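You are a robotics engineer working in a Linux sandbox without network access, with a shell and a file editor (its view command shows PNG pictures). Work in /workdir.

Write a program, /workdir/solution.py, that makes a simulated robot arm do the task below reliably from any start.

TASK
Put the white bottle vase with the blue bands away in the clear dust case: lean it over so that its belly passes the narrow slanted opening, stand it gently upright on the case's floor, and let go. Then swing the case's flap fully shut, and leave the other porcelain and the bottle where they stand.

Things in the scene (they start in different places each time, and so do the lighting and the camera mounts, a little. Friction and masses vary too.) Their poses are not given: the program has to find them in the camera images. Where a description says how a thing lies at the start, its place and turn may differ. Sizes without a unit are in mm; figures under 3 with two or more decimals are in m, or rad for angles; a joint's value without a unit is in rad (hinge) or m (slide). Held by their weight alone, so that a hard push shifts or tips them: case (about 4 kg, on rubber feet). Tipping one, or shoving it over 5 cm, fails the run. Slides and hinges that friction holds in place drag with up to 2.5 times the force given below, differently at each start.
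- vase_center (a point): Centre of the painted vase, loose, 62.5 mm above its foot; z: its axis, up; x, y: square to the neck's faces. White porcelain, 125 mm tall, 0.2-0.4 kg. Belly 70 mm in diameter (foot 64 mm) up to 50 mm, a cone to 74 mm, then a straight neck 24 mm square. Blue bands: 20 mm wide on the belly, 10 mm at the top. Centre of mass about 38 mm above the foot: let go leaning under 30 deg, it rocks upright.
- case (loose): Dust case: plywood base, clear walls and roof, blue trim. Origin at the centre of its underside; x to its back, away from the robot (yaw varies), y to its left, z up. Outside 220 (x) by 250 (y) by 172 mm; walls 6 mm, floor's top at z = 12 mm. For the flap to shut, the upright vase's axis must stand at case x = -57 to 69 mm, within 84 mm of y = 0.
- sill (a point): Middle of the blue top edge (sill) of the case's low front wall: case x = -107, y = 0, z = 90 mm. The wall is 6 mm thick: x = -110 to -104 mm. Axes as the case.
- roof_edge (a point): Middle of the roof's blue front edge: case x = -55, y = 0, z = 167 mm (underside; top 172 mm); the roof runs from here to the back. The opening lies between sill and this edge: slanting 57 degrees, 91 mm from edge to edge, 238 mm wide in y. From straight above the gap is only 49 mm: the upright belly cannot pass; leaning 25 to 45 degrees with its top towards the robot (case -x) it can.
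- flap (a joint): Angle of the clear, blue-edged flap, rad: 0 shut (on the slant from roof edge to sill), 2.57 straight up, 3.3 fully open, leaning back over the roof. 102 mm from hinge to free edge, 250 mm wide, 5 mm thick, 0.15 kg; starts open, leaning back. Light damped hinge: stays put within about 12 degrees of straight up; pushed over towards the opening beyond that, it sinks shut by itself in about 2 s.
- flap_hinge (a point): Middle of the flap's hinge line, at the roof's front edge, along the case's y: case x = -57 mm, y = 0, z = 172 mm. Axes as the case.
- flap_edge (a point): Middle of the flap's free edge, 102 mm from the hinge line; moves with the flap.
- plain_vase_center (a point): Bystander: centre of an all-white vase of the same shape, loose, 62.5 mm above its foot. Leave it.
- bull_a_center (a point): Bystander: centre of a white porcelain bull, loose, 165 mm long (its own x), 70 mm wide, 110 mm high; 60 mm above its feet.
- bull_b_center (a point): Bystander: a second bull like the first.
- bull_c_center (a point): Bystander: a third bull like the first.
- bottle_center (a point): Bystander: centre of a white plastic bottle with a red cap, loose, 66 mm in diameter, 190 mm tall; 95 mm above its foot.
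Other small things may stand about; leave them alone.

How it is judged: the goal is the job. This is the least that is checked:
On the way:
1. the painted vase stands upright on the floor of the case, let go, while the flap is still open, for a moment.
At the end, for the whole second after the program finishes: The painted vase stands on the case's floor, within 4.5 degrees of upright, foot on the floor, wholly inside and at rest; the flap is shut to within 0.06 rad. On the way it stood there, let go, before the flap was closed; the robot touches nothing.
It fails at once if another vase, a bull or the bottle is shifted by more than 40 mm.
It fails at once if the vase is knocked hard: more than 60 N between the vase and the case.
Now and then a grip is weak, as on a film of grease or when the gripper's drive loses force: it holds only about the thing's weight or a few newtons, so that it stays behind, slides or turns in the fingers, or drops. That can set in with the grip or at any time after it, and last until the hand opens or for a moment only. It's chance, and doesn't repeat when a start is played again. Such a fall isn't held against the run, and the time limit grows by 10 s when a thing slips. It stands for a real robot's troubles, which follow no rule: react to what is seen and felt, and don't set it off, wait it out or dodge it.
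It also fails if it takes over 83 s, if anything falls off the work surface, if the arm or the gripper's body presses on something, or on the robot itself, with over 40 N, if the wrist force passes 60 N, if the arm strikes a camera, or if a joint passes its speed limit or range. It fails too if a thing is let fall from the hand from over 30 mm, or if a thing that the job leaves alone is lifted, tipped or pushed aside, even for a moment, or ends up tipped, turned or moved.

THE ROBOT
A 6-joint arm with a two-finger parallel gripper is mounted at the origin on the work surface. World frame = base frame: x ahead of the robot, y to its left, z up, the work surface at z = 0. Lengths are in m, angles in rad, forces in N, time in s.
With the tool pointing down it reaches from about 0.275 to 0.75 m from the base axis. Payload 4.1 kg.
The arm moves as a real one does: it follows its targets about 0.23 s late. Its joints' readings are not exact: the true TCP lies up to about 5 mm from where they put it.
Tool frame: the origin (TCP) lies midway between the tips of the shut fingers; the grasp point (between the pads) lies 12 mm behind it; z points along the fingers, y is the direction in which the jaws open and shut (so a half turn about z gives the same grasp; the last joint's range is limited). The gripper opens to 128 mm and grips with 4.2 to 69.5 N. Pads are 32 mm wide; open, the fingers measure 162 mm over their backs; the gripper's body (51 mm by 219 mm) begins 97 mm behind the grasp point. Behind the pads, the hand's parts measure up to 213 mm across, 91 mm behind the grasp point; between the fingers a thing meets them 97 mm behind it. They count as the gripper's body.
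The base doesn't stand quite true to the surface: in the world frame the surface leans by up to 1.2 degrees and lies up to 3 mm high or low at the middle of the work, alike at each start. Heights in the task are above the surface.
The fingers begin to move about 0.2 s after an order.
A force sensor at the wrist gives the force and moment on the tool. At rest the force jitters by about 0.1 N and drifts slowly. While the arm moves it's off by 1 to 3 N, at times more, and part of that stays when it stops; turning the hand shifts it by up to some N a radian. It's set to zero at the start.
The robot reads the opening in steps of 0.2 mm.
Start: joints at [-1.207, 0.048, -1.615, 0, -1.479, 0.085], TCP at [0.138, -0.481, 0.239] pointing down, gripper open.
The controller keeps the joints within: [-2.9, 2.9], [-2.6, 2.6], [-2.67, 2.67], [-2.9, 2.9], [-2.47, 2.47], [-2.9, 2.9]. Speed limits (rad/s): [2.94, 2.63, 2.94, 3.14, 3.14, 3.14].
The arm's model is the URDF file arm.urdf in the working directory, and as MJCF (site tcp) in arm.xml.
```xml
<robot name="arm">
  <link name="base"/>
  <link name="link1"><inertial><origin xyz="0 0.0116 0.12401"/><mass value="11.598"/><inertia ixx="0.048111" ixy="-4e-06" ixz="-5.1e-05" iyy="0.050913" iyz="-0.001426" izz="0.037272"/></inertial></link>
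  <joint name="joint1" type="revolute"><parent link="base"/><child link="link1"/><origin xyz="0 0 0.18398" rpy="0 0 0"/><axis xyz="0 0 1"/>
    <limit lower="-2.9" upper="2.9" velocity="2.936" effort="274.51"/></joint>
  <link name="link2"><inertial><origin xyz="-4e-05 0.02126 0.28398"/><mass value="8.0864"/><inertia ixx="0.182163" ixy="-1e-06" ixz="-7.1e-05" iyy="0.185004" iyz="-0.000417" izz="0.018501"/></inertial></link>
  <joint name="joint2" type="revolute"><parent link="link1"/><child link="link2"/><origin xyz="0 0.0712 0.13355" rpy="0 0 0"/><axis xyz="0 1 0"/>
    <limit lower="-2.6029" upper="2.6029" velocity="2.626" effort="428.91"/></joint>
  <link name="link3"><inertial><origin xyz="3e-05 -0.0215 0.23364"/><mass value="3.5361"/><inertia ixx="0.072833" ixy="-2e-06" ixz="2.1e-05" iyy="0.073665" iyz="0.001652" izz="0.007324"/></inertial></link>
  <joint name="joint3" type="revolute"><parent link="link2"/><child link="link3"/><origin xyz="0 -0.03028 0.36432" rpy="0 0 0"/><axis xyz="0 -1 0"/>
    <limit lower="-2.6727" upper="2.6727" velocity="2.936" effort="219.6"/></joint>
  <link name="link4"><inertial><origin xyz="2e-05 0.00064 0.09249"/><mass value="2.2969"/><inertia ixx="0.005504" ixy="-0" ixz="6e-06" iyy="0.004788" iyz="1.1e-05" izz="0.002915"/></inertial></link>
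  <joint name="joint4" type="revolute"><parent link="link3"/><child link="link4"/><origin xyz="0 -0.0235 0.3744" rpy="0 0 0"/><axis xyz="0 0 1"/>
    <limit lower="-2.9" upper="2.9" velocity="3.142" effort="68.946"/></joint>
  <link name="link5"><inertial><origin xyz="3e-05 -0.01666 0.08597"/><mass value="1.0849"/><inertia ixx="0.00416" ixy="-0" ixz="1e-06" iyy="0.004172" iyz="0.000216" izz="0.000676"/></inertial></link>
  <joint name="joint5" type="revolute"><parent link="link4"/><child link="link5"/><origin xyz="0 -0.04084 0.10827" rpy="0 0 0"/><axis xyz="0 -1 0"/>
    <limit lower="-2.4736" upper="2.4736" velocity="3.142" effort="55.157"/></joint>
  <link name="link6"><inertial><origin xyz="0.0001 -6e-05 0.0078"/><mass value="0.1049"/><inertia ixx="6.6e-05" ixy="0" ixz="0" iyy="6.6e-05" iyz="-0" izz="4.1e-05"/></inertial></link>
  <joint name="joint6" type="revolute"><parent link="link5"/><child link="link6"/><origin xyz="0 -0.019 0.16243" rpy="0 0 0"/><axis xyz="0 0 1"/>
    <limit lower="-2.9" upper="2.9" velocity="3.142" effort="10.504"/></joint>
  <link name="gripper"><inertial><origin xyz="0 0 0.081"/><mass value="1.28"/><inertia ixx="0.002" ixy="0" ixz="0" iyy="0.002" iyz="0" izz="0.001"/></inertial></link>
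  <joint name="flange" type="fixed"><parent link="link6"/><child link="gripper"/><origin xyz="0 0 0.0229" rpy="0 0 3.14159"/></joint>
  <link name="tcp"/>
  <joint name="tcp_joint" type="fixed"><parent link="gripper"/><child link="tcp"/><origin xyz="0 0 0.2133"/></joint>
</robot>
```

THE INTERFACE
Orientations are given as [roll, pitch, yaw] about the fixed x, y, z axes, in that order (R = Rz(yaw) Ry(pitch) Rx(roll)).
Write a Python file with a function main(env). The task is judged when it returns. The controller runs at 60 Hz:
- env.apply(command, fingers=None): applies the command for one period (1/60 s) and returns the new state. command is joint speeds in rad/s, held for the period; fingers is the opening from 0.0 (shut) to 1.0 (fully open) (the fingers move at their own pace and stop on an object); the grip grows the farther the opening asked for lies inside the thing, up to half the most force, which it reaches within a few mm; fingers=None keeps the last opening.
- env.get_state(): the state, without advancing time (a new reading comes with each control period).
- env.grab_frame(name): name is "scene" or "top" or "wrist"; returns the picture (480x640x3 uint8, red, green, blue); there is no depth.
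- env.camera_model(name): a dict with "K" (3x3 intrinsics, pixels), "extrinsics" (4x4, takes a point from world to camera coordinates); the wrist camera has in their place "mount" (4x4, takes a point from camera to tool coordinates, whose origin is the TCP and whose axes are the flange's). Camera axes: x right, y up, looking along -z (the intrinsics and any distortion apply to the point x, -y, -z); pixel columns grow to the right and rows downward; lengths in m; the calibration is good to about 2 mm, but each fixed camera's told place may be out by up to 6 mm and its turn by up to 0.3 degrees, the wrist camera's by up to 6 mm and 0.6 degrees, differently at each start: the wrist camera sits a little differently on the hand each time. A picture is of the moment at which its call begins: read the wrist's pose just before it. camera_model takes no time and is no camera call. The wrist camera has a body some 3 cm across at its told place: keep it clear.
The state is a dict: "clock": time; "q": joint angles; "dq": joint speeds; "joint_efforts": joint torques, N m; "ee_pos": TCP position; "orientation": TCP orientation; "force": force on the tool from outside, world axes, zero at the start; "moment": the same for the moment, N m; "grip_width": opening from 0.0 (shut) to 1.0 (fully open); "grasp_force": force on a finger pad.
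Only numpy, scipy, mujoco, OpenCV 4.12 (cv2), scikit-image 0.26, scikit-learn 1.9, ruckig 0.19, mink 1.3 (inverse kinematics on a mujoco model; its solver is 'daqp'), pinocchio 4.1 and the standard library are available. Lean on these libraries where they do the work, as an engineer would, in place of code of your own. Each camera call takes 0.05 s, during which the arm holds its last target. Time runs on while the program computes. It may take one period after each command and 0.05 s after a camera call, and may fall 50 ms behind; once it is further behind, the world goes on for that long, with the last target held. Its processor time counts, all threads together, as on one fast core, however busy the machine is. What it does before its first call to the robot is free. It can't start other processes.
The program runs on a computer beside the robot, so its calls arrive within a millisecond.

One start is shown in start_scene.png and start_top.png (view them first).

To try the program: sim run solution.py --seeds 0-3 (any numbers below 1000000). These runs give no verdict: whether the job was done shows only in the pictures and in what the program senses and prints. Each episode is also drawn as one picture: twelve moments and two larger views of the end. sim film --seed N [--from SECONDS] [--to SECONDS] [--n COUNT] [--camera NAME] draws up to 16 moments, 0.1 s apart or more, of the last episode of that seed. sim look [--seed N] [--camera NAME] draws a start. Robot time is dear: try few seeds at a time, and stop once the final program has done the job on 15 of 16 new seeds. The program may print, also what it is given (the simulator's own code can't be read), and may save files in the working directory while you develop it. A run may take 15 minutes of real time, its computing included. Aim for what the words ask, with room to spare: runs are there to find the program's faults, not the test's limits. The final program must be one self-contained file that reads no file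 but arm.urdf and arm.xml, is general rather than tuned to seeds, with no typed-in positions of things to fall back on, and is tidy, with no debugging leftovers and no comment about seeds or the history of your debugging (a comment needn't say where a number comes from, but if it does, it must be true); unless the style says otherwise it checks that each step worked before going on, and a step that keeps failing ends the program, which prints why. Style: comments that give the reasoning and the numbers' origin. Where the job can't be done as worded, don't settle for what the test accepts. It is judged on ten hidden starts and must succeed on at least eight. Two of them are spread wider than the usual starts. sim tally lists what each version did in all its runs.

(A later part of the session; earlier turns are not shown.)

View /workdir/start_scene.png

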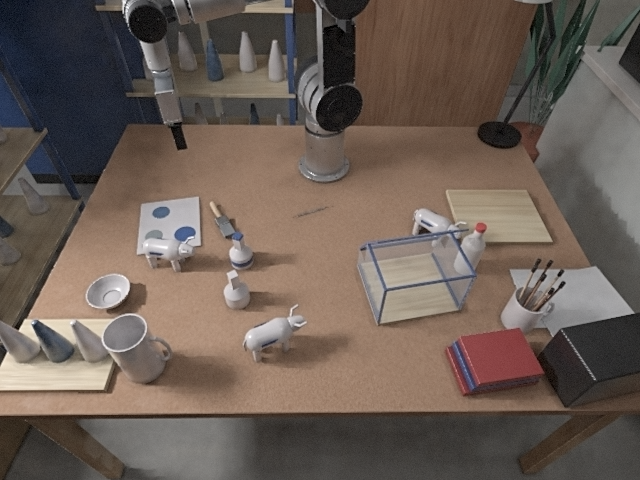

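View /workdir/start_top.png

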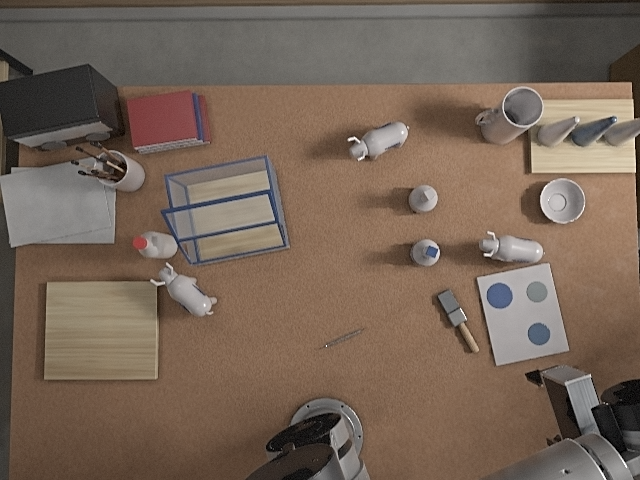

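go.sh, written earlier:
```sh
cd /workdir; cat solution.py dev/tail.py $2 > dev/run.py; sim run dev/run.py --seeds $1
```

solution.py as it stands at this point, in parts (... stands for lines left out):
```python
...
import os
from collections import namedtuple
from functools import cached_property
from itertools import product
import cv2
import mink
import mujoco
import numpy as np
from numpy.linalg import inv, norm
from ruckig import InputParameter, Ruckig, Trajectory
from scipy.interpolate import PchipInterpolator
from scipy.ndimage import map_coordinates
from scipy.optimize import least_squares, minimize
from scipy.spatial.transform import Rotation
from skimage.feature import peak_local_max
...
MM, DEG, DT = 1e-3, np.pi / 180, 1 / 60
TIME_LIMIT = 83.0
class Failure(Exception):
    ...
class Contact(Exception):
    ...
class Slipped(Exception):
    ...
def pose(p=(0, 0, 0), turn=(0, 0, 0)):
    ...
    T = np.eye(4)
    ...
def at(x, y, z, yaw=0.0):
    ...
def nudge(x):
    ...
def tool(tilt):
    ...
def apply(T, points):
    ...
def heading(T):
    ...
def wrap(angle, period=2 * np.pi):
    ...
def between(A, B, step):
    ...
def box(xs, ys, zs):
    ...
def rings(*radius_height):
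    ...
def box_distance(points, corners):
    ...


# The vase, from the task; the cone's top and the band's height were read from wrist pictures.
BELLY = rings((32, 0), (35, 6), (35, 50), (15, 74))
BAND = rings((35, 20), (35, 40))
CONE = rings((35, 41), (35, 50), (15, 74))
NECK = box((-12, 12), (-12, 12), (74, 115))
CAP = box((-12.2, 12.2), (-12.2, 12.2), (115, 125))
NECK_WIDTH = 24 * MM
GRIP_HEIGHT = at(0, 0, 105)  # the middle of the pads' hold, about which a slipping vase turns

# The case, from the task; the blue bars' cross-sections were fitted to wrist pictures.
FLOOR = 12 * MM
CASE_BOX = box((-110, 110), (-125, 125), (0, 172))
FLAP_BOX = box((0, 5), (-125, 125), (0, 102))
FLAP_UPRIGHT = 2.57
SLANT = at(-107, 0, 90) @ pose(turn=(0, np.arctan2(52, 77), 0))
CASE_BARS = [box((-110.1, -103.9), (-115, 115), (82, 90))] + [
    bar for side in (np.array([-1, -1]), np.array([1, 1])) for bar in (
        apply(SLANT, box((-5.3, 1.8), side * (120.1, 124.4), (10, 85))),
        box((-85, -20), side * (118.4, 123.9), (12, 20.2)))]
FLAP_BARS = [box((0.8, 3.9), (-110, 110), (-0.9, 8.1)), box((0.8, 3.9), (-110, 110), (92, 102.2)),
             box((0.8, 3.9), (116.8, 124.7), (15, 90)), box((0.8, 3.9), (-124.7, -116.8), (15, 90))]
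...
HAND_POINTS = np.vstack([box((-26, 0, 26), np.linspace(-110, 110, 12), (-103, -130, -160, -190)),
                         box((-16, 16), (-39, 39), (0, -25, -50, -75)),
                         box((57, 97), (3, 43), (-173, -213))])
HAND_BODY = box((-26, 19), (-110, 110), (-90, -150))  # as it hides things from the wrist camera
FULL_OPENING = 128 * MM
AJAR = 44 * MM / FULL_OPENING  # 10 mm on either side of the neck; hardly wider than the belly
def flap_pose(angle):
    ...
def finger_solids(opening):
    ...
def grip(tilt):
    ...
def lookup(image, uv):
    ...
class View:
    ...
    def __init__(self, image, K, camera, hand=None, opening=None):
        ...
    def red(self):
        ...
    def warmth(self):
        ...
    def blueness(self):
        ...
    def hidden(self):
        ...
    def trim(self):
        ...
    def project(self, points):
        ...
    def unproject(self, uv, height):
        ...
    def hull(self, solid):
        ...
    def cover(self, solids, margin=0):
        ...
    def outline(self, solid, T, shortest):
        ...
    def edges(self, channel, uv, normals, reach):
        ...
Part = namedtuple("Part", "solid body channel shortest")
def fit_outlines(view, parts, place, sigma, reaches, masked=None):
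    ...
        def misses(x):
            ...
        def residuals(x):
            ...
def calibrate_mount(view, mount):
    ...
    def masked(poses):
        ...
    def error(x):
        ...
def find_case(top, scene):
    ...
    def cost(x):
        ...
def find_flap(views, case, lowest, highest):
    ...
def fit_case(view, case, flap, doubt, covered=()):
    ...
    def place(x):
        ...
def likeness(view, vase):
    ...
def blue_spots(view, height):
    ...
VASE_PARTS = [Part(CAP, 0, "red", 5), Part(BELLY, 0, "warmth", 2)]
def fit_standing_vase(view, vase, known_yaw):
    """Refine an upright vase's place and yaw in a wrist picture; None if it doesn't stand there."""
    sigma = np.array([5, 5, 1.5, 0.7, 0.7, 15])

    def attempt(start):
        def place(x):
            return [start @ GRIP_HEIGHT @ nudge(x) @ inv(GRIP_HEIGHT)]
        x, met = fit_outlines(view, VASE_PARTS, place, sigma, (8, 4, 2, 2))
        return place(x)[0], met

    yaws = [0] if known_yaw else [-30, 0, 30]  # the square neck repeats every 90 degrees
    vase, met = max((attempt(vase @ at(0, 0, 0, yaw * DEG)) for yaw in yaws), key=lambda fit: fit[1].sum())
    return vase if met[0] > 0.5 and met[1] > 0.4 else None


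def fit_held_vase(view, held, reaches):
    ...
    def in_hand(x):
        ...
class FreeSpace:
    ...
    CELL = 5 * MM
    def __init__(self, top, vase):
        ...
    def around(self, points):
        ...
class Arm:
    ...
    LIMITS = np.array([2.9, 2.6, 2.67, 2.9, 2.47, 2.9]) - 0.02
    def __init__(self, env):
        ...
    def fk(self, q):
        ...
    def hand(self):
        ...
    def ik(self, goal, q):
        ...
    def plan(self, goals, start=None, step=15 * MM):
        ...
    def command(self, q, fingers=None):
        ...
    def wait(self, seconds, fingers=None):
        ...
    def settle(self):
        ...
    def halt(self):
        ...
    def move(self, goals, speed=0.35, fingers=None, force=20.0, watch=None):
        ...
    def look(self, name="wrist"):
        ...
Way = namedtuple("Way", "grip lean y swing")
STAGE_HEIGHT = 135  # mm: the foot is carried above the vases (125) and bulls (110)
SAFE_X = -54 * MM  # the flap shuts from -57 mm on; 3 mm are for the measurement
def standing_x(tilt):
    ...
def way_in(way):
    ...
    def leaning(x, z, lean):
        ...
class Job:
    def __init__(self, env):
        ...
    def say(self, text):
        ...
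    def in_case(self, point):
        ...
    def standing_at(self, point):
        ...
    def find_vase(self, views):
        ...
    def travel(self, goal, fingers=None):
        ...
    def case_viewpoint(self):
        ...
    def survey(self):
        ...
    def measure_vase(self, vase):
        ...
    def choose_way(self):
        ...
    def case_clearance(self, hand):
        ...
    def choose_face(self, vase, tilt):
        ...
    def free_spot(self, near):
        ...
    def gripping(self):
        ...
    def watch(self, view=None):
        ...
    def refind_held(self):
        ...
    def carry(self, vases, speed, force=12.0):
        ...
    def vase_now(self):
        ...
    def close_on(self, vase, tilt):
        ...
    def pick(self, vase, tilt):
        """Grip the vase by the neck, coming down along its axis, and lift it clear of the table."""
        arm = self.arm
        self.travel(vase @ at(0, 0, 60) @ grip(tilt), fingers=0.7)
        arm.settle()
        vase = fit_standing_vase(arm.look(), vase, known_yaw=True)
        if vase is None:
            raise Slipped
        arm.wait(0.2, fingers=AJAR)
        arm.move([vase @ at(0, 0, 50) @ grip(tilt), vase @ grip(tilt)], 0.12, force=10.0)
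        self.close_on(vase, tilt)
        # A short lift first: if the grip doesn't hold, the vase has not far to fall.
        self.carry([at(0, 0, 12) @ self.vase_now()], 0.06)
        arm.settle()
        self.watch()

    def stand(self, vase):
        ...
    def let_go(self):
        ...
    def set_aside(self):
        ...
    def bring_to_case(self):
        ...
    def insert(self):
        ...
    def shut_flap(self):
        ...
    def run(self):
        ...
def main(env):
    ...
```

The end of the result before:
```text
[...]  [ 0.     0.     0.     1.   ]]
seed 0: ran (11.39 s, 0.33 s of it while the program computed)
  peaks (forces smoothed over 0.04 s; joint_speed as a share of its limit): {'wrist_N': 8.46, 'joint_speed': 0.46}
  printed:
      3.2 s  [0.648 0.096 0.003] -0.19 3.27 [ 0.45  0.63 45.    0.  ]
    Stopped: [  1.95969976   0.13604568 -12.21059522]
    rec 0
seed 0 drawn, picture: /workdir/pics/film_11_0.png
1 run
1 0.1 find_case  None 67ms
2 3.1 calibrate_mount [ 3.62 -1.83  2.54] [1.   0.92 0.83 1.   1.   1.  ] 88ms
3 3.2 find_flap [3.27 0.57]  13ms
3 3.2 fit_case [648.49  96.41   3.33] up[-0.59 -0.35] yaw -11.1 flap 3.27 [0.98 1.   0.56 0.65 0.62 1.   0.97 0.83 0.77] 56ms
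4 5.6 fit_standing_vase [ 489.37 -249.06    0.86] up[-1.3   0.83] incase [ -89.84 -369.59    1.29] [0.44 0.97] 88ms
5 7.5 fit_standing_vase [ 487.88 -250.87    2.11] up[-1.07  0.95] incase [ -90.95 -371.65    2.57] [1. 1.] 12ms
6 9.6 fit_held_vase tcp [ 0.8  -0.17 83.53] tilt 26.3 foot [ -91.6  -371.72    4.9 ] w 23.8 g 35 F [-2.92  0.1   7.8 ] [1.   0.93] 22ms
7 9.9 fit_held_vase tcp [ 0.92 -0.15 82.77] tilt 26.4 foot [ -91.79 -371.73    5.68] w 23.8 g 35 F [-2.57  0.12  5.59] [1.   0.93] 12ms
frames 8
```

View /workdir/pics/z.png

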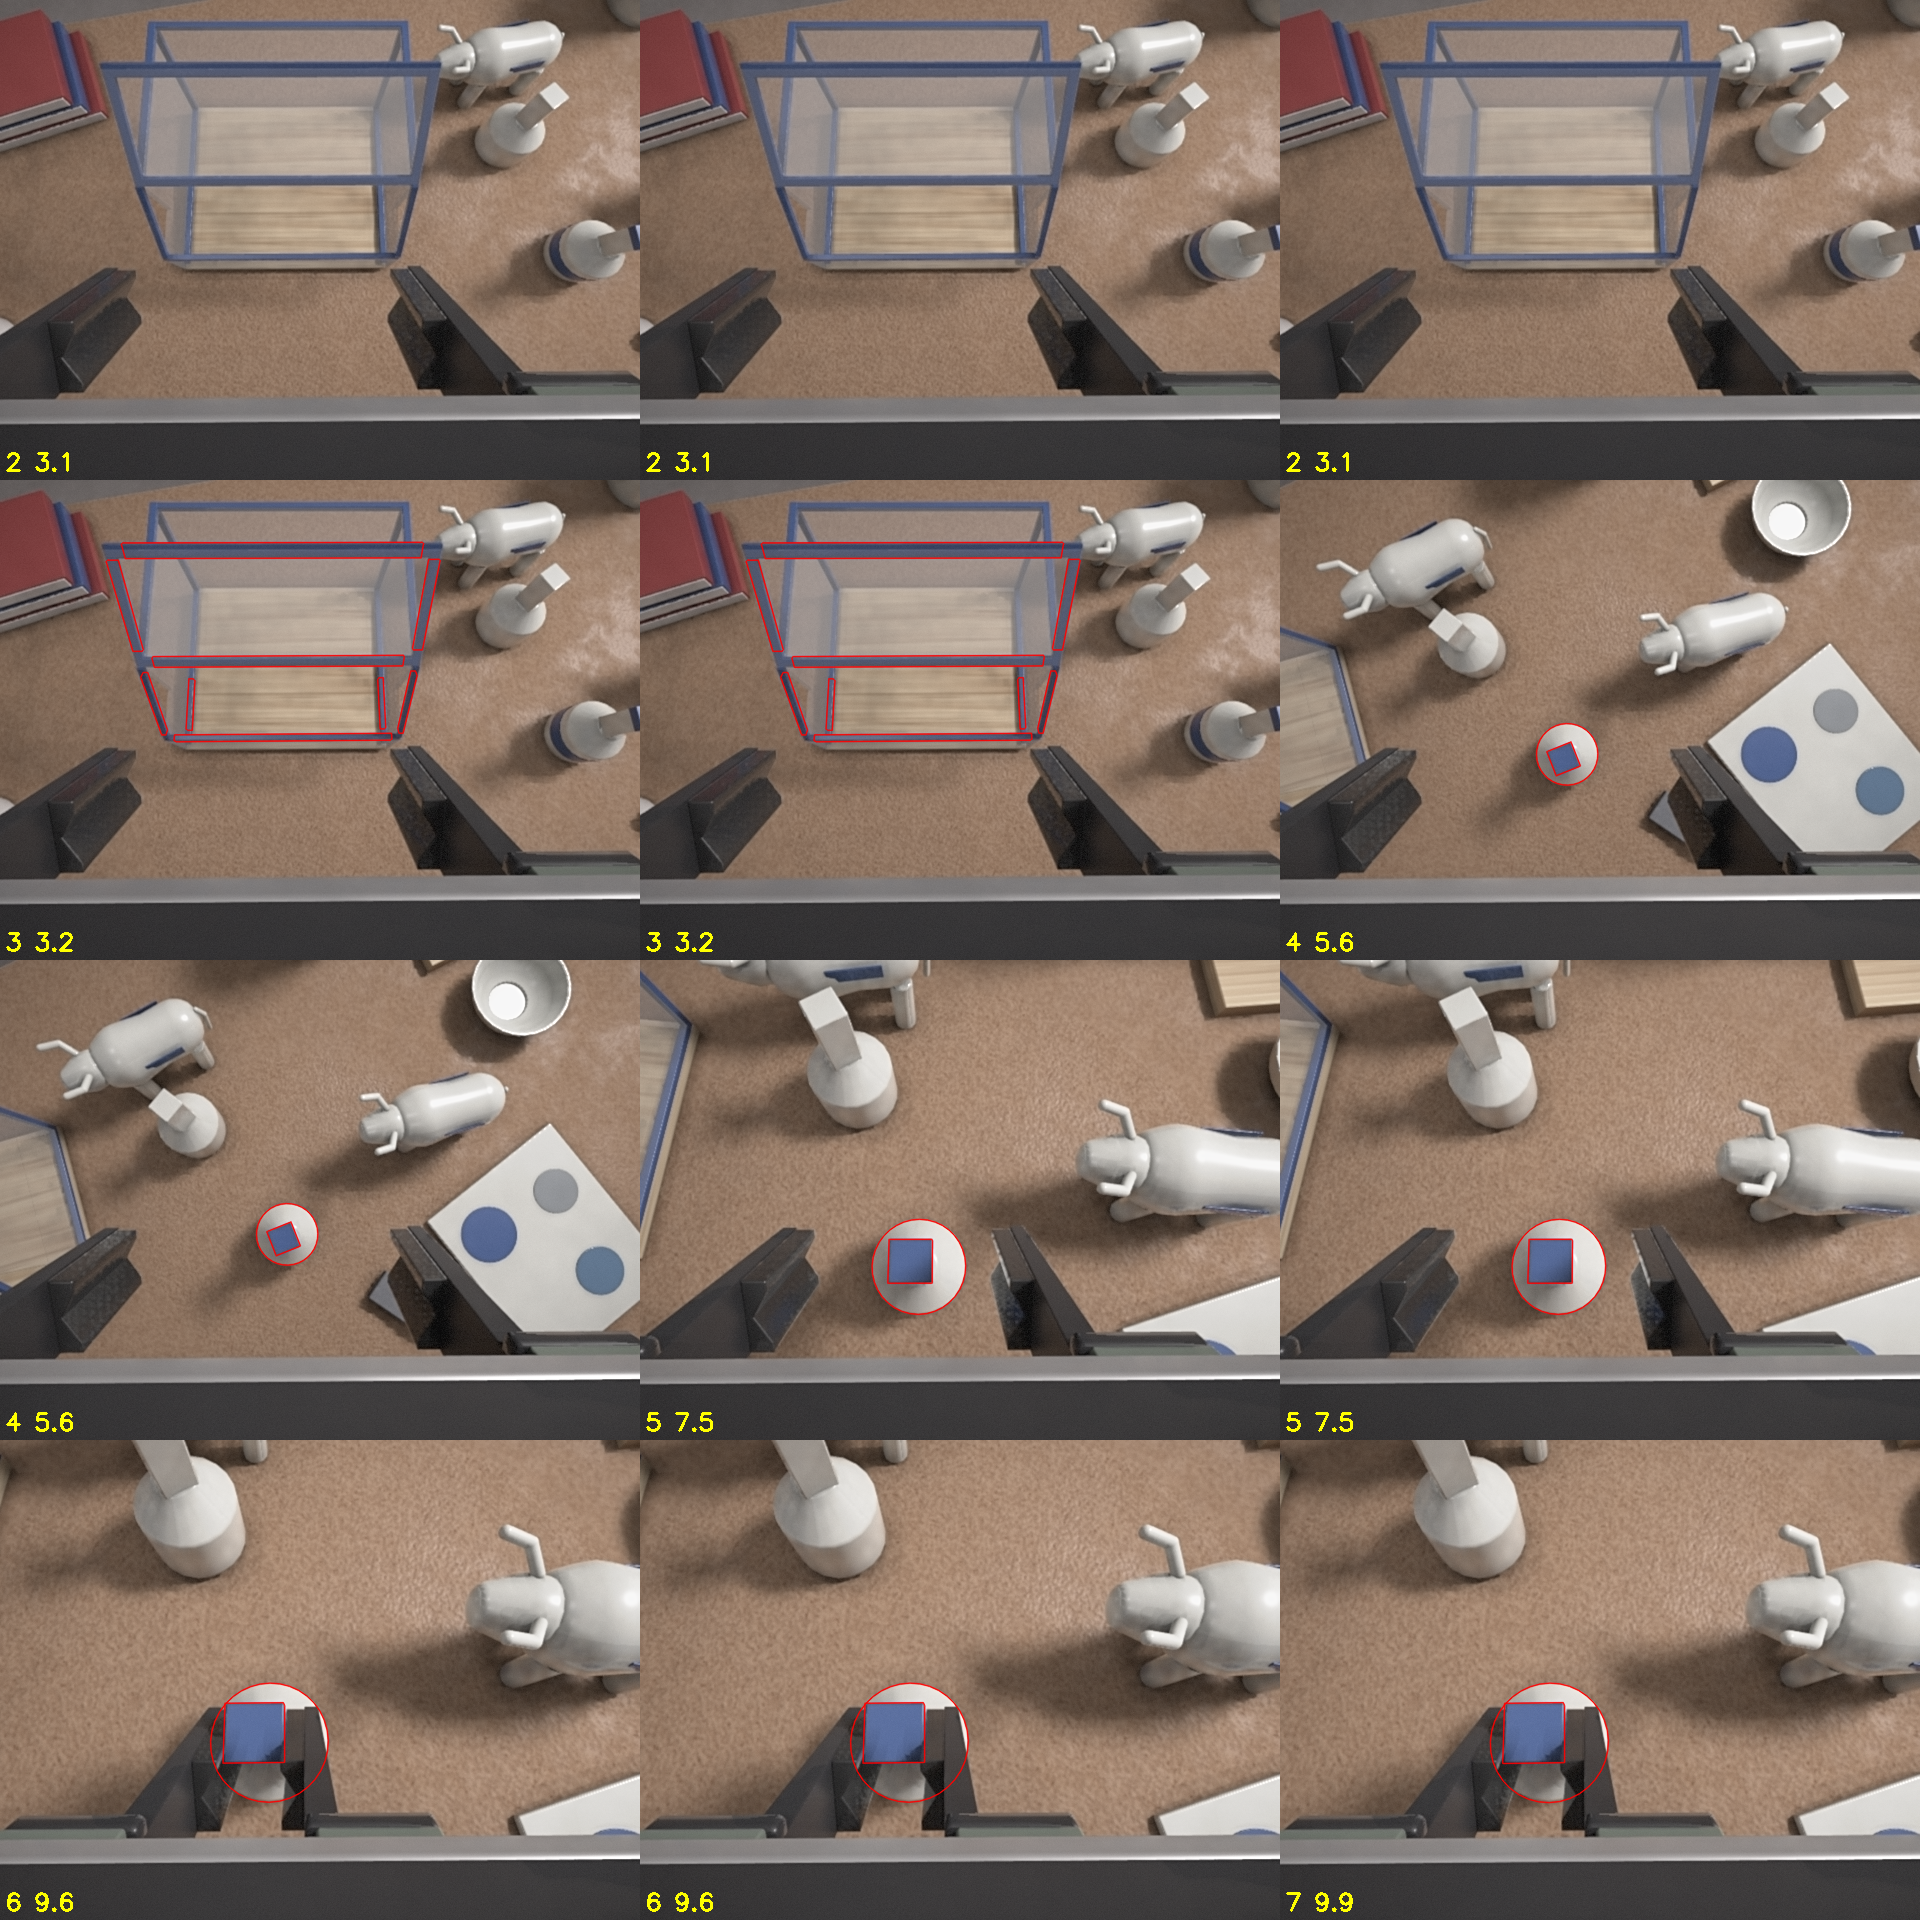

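```bash
cd /workdir; cat > dev/b.py <<'E'
import sys,pickle;sys.path.insert(0,'.')
from solution import *
np.set_printoptions(suppress=True,precision=2,linewidth=170)
def hand(st): return pose(st['ee_pos'],Rotation.from_euler('xyz',st['orientation']).as_rotvec())
for k in sys.argv[1:]:
  R=pickle.load(open(f'data/r_{k}.pkl','rb'));F=R['frames'];cnt=0
  for name,i,r,t,met in R['fits']:
    n,m,st,im=F[i];H=hand(st)
    if name=='calibrate_mount': mount=r
    if name in('fit_standing_vase','fit_held_vase') and r is not None:
        cnt+=1
        if cnt>3: break
        T=r if name=='fit_standing_vase' else H@r;v=View(im,m['K'],H@mount,H,st['grip_width']);o=[]
        for p,h in zip(VASE_PARTS,(.125,.05)):
            x,met=fit_outlines(v,[p],lambda x:[T@at(*x[:3],x[3]*DEG)],np.array([5,1 if cnt>2 else 5,50,5]),(3,2,2));o+=[(v.eye[2]-h)*1e3,T[2,3]*1e3+x[2]]
        print(k,i,np.array(o))
E
python dev/b.py 0; python - <<'E'
import pickle,numpy as np
np.set_printoptions(suppress=True,precision=2,linewidth=170)
for s in pickle.load(open('/workdir/data/r_0.pkl','rb'))['log'][-110::5]: print(round(s['clock'],2),s['ee_pos']*1e3,s['force'],round(s['grip_width']*128,1),round(s['grasp_force'],1))
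E
```

```text
0 4 [381.32   1.5  456.32   7.12]
0 5 [229.06   4.12 304.06   2.7 ]
0 6 [169.37   5.32 244.37   4.45]
8.18 [ 486.46 -248.73  141.46] [-1.75  0.13  0.39] 44.1 0.0
8.26 [ 486.17 -249.55  135.07] [-0.17 -1.16  0.04] 43.9 0.0
8.34 [ 485.89 -249.37  125.98] [-1.42 -1.4   1.24] 43.9 0.0
8.43 [ 485.52 -248.91  115.61] [-1.24 -0.92  0.46] 43.9 0.0
8.51 [ 485.27 -248.54  105.54] [-1.47  1.37 -0.69] 43.9 0.0
8.59 [ 485.17 -248.29   97.11] [-0.96 -0.56 -1.66] 43.9 0.0
8.68 [ 485.28 -248.27   91.33] [-0.73 -0.88 -1.5 ] 43.9 0.0
8.76 [ 485.6  -248.58   88.54] [-0.08 -0.03 -0.83] 43.9 0.0
8.84 [ 486.22 -249.14   88.13] [-1.22 -0.23 -0.83] 43.9 0.0
8.93 [ 486.75 -249.59   88.41] [-1.18 -0.47 -0.07] 43.9 0.0
9.01 [ 486.91 -249.76   88.45] [-1.04 -0.48 -0.19] 43.9 0.0
9.09 [ 486.83 -249.76   88.3 ] [-1.36 -0.65 -0.23] 43.9 0.0
9.18 [ 486.72 -249.72   88.15] [-1.15 -0.49 -0.32] 43.2 0.0
9.26 [ 486.66 -249.71   88.06] [-1.16 -0.49 -0.2 ] 31.0 0.0
9.34 [ 486.7  -249.75   88.  ] [-1.57 -0.31  2.95] 23.8 34.8
9.43 [ 486.74 -249.82   87.98] [-2.78  0.03  7.35] 23.8 34.8
9.51 [ 486.74 -249.83   87.97] [-2.95  0.18  7.78] 23.8 34.8
9.59 [ 486.75 -249.83   87.97] [-2.96  0.14  7.85] 23.8 34.8
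9.72 [ 486.75 -249.83   87.97] [-3.03  0.14  7.79] 23.8 34.8
9.81 [ 486.75 -249.83   87.97] [-3.02  0.06  7.85] 23.8 34.8
9.89 [ 486.75 -249.83   87.97] [-3.07  0.06  7.72] 23.8 34.8
10.03 [ 486.2  -249.21   88.04] [-0.96  0.24 -4.41] 23.8 34.7
```

```bash
cd /workdir; python - <<'E'
s=open('solution.py').read()
s=s.replace("np.array([5, 5, 1.5, 0.7, 0.7, 15])","np.array([5, 5, 3, 0.7, 0.7, 15])").replace("CAP = box((-12.2, 12.2), (-12.2, 12.2)","CAP = box((-12.3, 12.3), (-12.3, 12.3)")
s=s.replace("self.carry([at(0, 0, 12) @ self.vase_now()], 0.06)","self.carry([at(0, 0, 12) @ self.vase_now()], 0.06, force=30.0)  # the grip's preload goes too")
open('solution.py','w').write(s)
E
bash dev/go.sh 0; python dev/show.py 1
```

View /workdir/pics/z.png

```text
seed 0: ran (22.22 s, 0.37 s of it while the program computed)
  peaks (forces smoothed over 0.04 s; joint_speed as a share of its limit): {'wrist_N': 8.37, 'joint_speed': 0.46}
  printed:
      3.3 s  [0.649 0.096 0.003] -0.19 3.27 [ 0.45  0.63 45.    0.  ]
     10.6 s  picked
     14.2 s  staged
    Traceback (most recent call last):
      File "/workdir/dev/run.py", line 922, in main
        try: _main(_R)
             ~~~~~^^^^
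      File "/workdir/dev/run.py", line 893, in main
        Job(env).run()
        ~~~~~~~~~~~~^^
      File "/workdir/dev/run.py", line 879, in run
        self.insert()
        ~~~~~~~~~~~^^
      File "/workdir/dev/run.py", line 844, in insert
        self.carry([self.case @ V for V in route[1:]], 0.06, force=8.0)
        ~~~~~~~~~~^^^^^^^^^^^^^^^^^^^^^^^^^^^^^^^^^^^^^^^^^^^^^^^^^^^^^
      File "/workdir/dev/run.py", line 750, in carry
        self.arm.move([V @ inv(self.held) for V in vases], speed, force=force, watch=self.watch)
        ~~~~~~~~~~~~~^^^^^^^^^^^^^^^^^^^^^^^^^^^^^^^^^^^^^^^^^^^^^^^^^^^^^^^^^^^^^^^^^^^^^^^^^^^
      File "/workdir/dev/run.py", line 551, in move
        watch()
        ~~~~~^^
      File "/workdir/dev/run.py", line 730, in watch
        raise Slipped
    program.Slipped
    
    rec 1
seed 0 drawn, picture: /workdir/pics/film_12_0.png
1 run
1 0.1 find_case  None 100ms
2 3.2 calibrate_mount [ 3.6  -1.76  2.58] [1.   0.92 0.83 1.   1.   1.  ] 85ms
3 3.3 find_flap [3.27 0.57]  12ms
3 3.3 fit_case [648.53  96.49   3.23] up[-0.59 -0.38] yaw -11.1 flap 3.27 [0.97 1.   0.56 0.65 0.69 1.   0.97 0.87 0.73] 64ms
4 5.6 fit_standing_vase [ 489.33 -249.07    2.83] up[-1.27  0.74] incase [ -89.99 -369.66    3.5 ] [0.81 1.  ] 52ms
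5 7.5 fit_standing_vase [ 487.94 -250.88    2.55] up[-1.09  0.92] incase [ -91.   -371.7     3.24] [1. 1.] 15ms
6 9.6 fit_held_vase tcp [ 0.79 -0.09 85.01] tilt 26.2 foot [ -91.49 -371.94    4.09] w 23.8 g 35 F [-2.92  0.25  7.86] [1.   0.93] 12ms
7 9.9 fit_held_vase tcp [ 0.76 -0.18 85.03] tilt 26.2 foot [ -91.42 -371.72    4.08] w 23.8 g 35 F [-2.7   0.21  5.66] [1.   0.93] 9ms
8 10.2 fit_held_vase tcp [ 0.72 -0.09 85.2 ] tilt 26.2 foot [ -92.37 -371.41   10.28] w 23.8 g 35 F [-2.01  0.33 -3.68] [1.   0.93] 13ms
9 10.6 fit_held_vase tcp [ 0.8  -0.03 84.88] tilt 26.2 foot [ -91.8  -371.97   15.65] w 23.8 g 35 F [-1.   -0.33 -3.72] [1.   0.93] 14ms
10 10.9 fit_held_vase tcp [ 0.73 -0.06 85.1 ] tilt 26.2 foot [ -93.08 -371.25   15.78] w 23.8 g 35 F [-0.29 -0.75 -4.79] [1.   0.93] 10ms
11 11.2 fit_held_vase tcp [ 0.78 -0.04 84.92] tilt 26.2 foot [ -92.29 -370.8    54.92] w 23.8 g 35 F [-0.9   0.55 -4.24] [1.   0.93] 11ms
12 11.6 fit_held_vase tcp [ 0.68 -0.05 85.42] tilt 26.2 foot [ -89.8  -370.85  125.28] w 23.8 g 35 F [-0.97  0.2  -3.69] [1.   0.93] 9ms
13 11.9 fit_held_vase tcp [ 0.75 -0.07 85.19] tilt 26.2 foot [-139.5  -371.01  146.9 ] w 23.8 g 35 F [ 1.47 -1.09 -2.41] [1.   0.93] 10ms
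14 12.2 fit_held_vase tcp [ 0.73 -0.07 85.32] tilt 26.2 foot [-185.02 -349.5   149.45] w 23.8 g 35 F [-1.29 -0.09 -3.63] [1.   0.93] 4ms
15 12.6 fit_held_vase tcp [ 0.67 -0.09 85.52] tilt 26.2 foot [-187.88 -277.54  147.64] w 23.8 g 35 F [-1.2  -0.23 -4.07] [1.   0.93] 7ms
16 12.9 fit_held_vase tcp [ 0.66 -0.07 85.52] tilt 26.2 foot [-187.72 -205.94  147.79] w 23.8 g 35 F [-0.98 -1.79 -4.61] [1. 1.] 4ms
17 13.2 fit_held_vase tcp [ 0.71 -0.04 85.52] tilt 26.2 foot [-188.37 -134.4   147.3 ] w 23.8 g 35 F [-0.67 -0.51 -3.86] [1.   0.93] 8ms
18 13.6 fit_held_vase tcp [ 0.77 -0.08 85.41] tilt 26.3 foot [-188.87  -62.88  147.41] w 23.8 g 35 F [-1.2  -1.15 -4.04] [1.   0.93] 11ms
19 13.9 fit_held_vase tcp [ 0.67 -0.1  85.58] tilt 26.2 foot [-173.08    2.26  145.5 ] w 23.8 g 35 F [-2.87 -1.93 -3.88] [1.   0.86] 11ms
20 14.5 fit_held_vase tcp [ 0.65 -0.03 85.68] tilt 26.2 foot [-133.76   44.68  136.75] w 23.8 g 35 F [-0.88 -0.16 -3.07] [1.   0.93] 11ms
21 14.8 fit_held_vase tcp [ 0.7  -0.11 85.42] tilt 26.2 foot [-125.88   44.5   134.59] w 23.8 g 35 F [-0.83  0.18 -2.5 ] [1.   0.79] 11ms
22 15.2 fit_held_vase tcp [ 0.67 -0.14 85.58] tilt 26.1 foot [-117.39   44.36  132.05] w 23.8 g 35 F [-1.19  0.43 -3.49] [1.   0.86] 6ms
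23 15.5 fit_held_vase tcp [ 0.71 -0.11 85.38] tilt 26.1 foot [-109.43   44.61  131.36] w 23.8 g 35 F [-0.81 -0.6  -2.73] [0.93 1.  ] 8ms
24 15.8 fit_held_vase tcp [ 0.67 -0.15 85.69] tilt 26.1 foot [-102.31   45.78  132.47] w 23.8 g 35 F [-0.07 -0.25 -3.44] [1.   0.93] 10ms
25 16.4 fit_held_vase tcp [ 0.7  -0.09 85.81] tilt 26.2 foot [-98.19  45.75 132.29] w 23.8 g 35 F [-0.8  -0.54 -4.  ] [1.   0.93] 6ms
25 16.4 fit_held_vase tcp [ 0.7  -0.09 85.81] tilt 26.2 foot [-98.19  45.75 132.29] w 23.8 g 35 F [-0.8  -0.54 -4.  ] [1.   0.93] 8ms
25 16.4 fit_case [646.73  96.4    0.58] up[-0.6  -0.28] yaw -11.0 flap 3.29 [0.93 1.   0.77 0.94 0.   0.57 1.   0.85 0.97] 20ms
26 16.8 fit_held_vase tcp [ 0.73 -0.12 85.71] tilt 26.2 foot [-96.89  45.6  134.18] w 23.8 g 35 F [-0.46 -0.34 -4.  ] [1.   0.93] 8ms
27 17.1 fit_held_vase tcp [ 0.67 -0.13 85.91] tilt 26.1 foot [-94.05  46.2  129.09] w 23.8 g 35 F [-0.76  0.35 -2.85] [1.   0.93] 11ms
28 17.4 fit_held_vase tcp [ 0.71 -0.11 85.76] tilt 26.2 foot [-78.5   44.83 121.12] w 23.8 g 35 F [-1.04 -0.6  -4.81] [1.   0.93] 10ms
29 17.8 fit_held_vase tcp [ 0.74 -0.12 85.66] tilt 26.2 foot [-66.29  45.35 110.84] w 23.8 g 35 F [-0.96 -0.37 -3.8 ] [1. 1.] 7ms
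30 18.1 fit_held_vase tcp [ 0.69 -0.12 86.  ] tilt 26.2 foot [-55.68  45.34  96.94] w 23.8 g 35 F [-0.74 -0.08 -4.44] [1. 1.] 10ms
31 18.4 fit_held_vase tcp [ 0.76 -0.15 86.24] tilt 26.2 foot [-40.99  45.57  88.49] w 23.8 g 35 F [-1.12 -0.26 -3.66] [0.93 1.  ] 11ms
32 18.8 fit_held_vase tcp [ 0.68 -0.14 85.97] tilt 26.2 foot [-32.66  43.29  71.62] w 23.8 g 35 F [-0.7  -0.21 -3.76] [1. 1.] 10ms
33 19.1 fit_held_vase tcp [ 0.73 -0.12 85.62] tilt 26.2 foot [-31.45  44.7   63.52] w 23.8 g 35 F [-1.53 -0.76 -3.1 ] [1.   0.93] 12ms
34 19.4 fit_held_vase tcp [ 0.73 -0.14 85.64] tilt 26.2 foot [-32.79  44.73  52.93] w 23.8 g 35 F [-1.3   0.26 -3.88] [1.   0.93] 9ms
35 19.8 fit_held_vase tcp [ 0.75 -0.18 85.43] tilt 26.2 foot [-34.21  44.64  44.81] w 23.8 g 35 F [-0.88 -0.49 -4.26] [1.   0.93] 7ms
36 20.1 fit_held_vase tcp [ 0.83 -0.11 85.45] tilt 26.3 foot [-35.75  43.92  38.57] w 23.8 g 35 F [-0.49 -0.9  -4.03] [1.   0.64] 13ms
37 20.4 fit_held_vase tcp [ 0.99 -0.08 85.74] tilt 26.5 foot [-37.63  44.85  32.15] w 23.8 g 35 F [-1.36  0.1  -4.11] [1.   0.43] 9ms
38 20.8 fit_held_vase  [0.36 0.43] 11ms
frames 39
```

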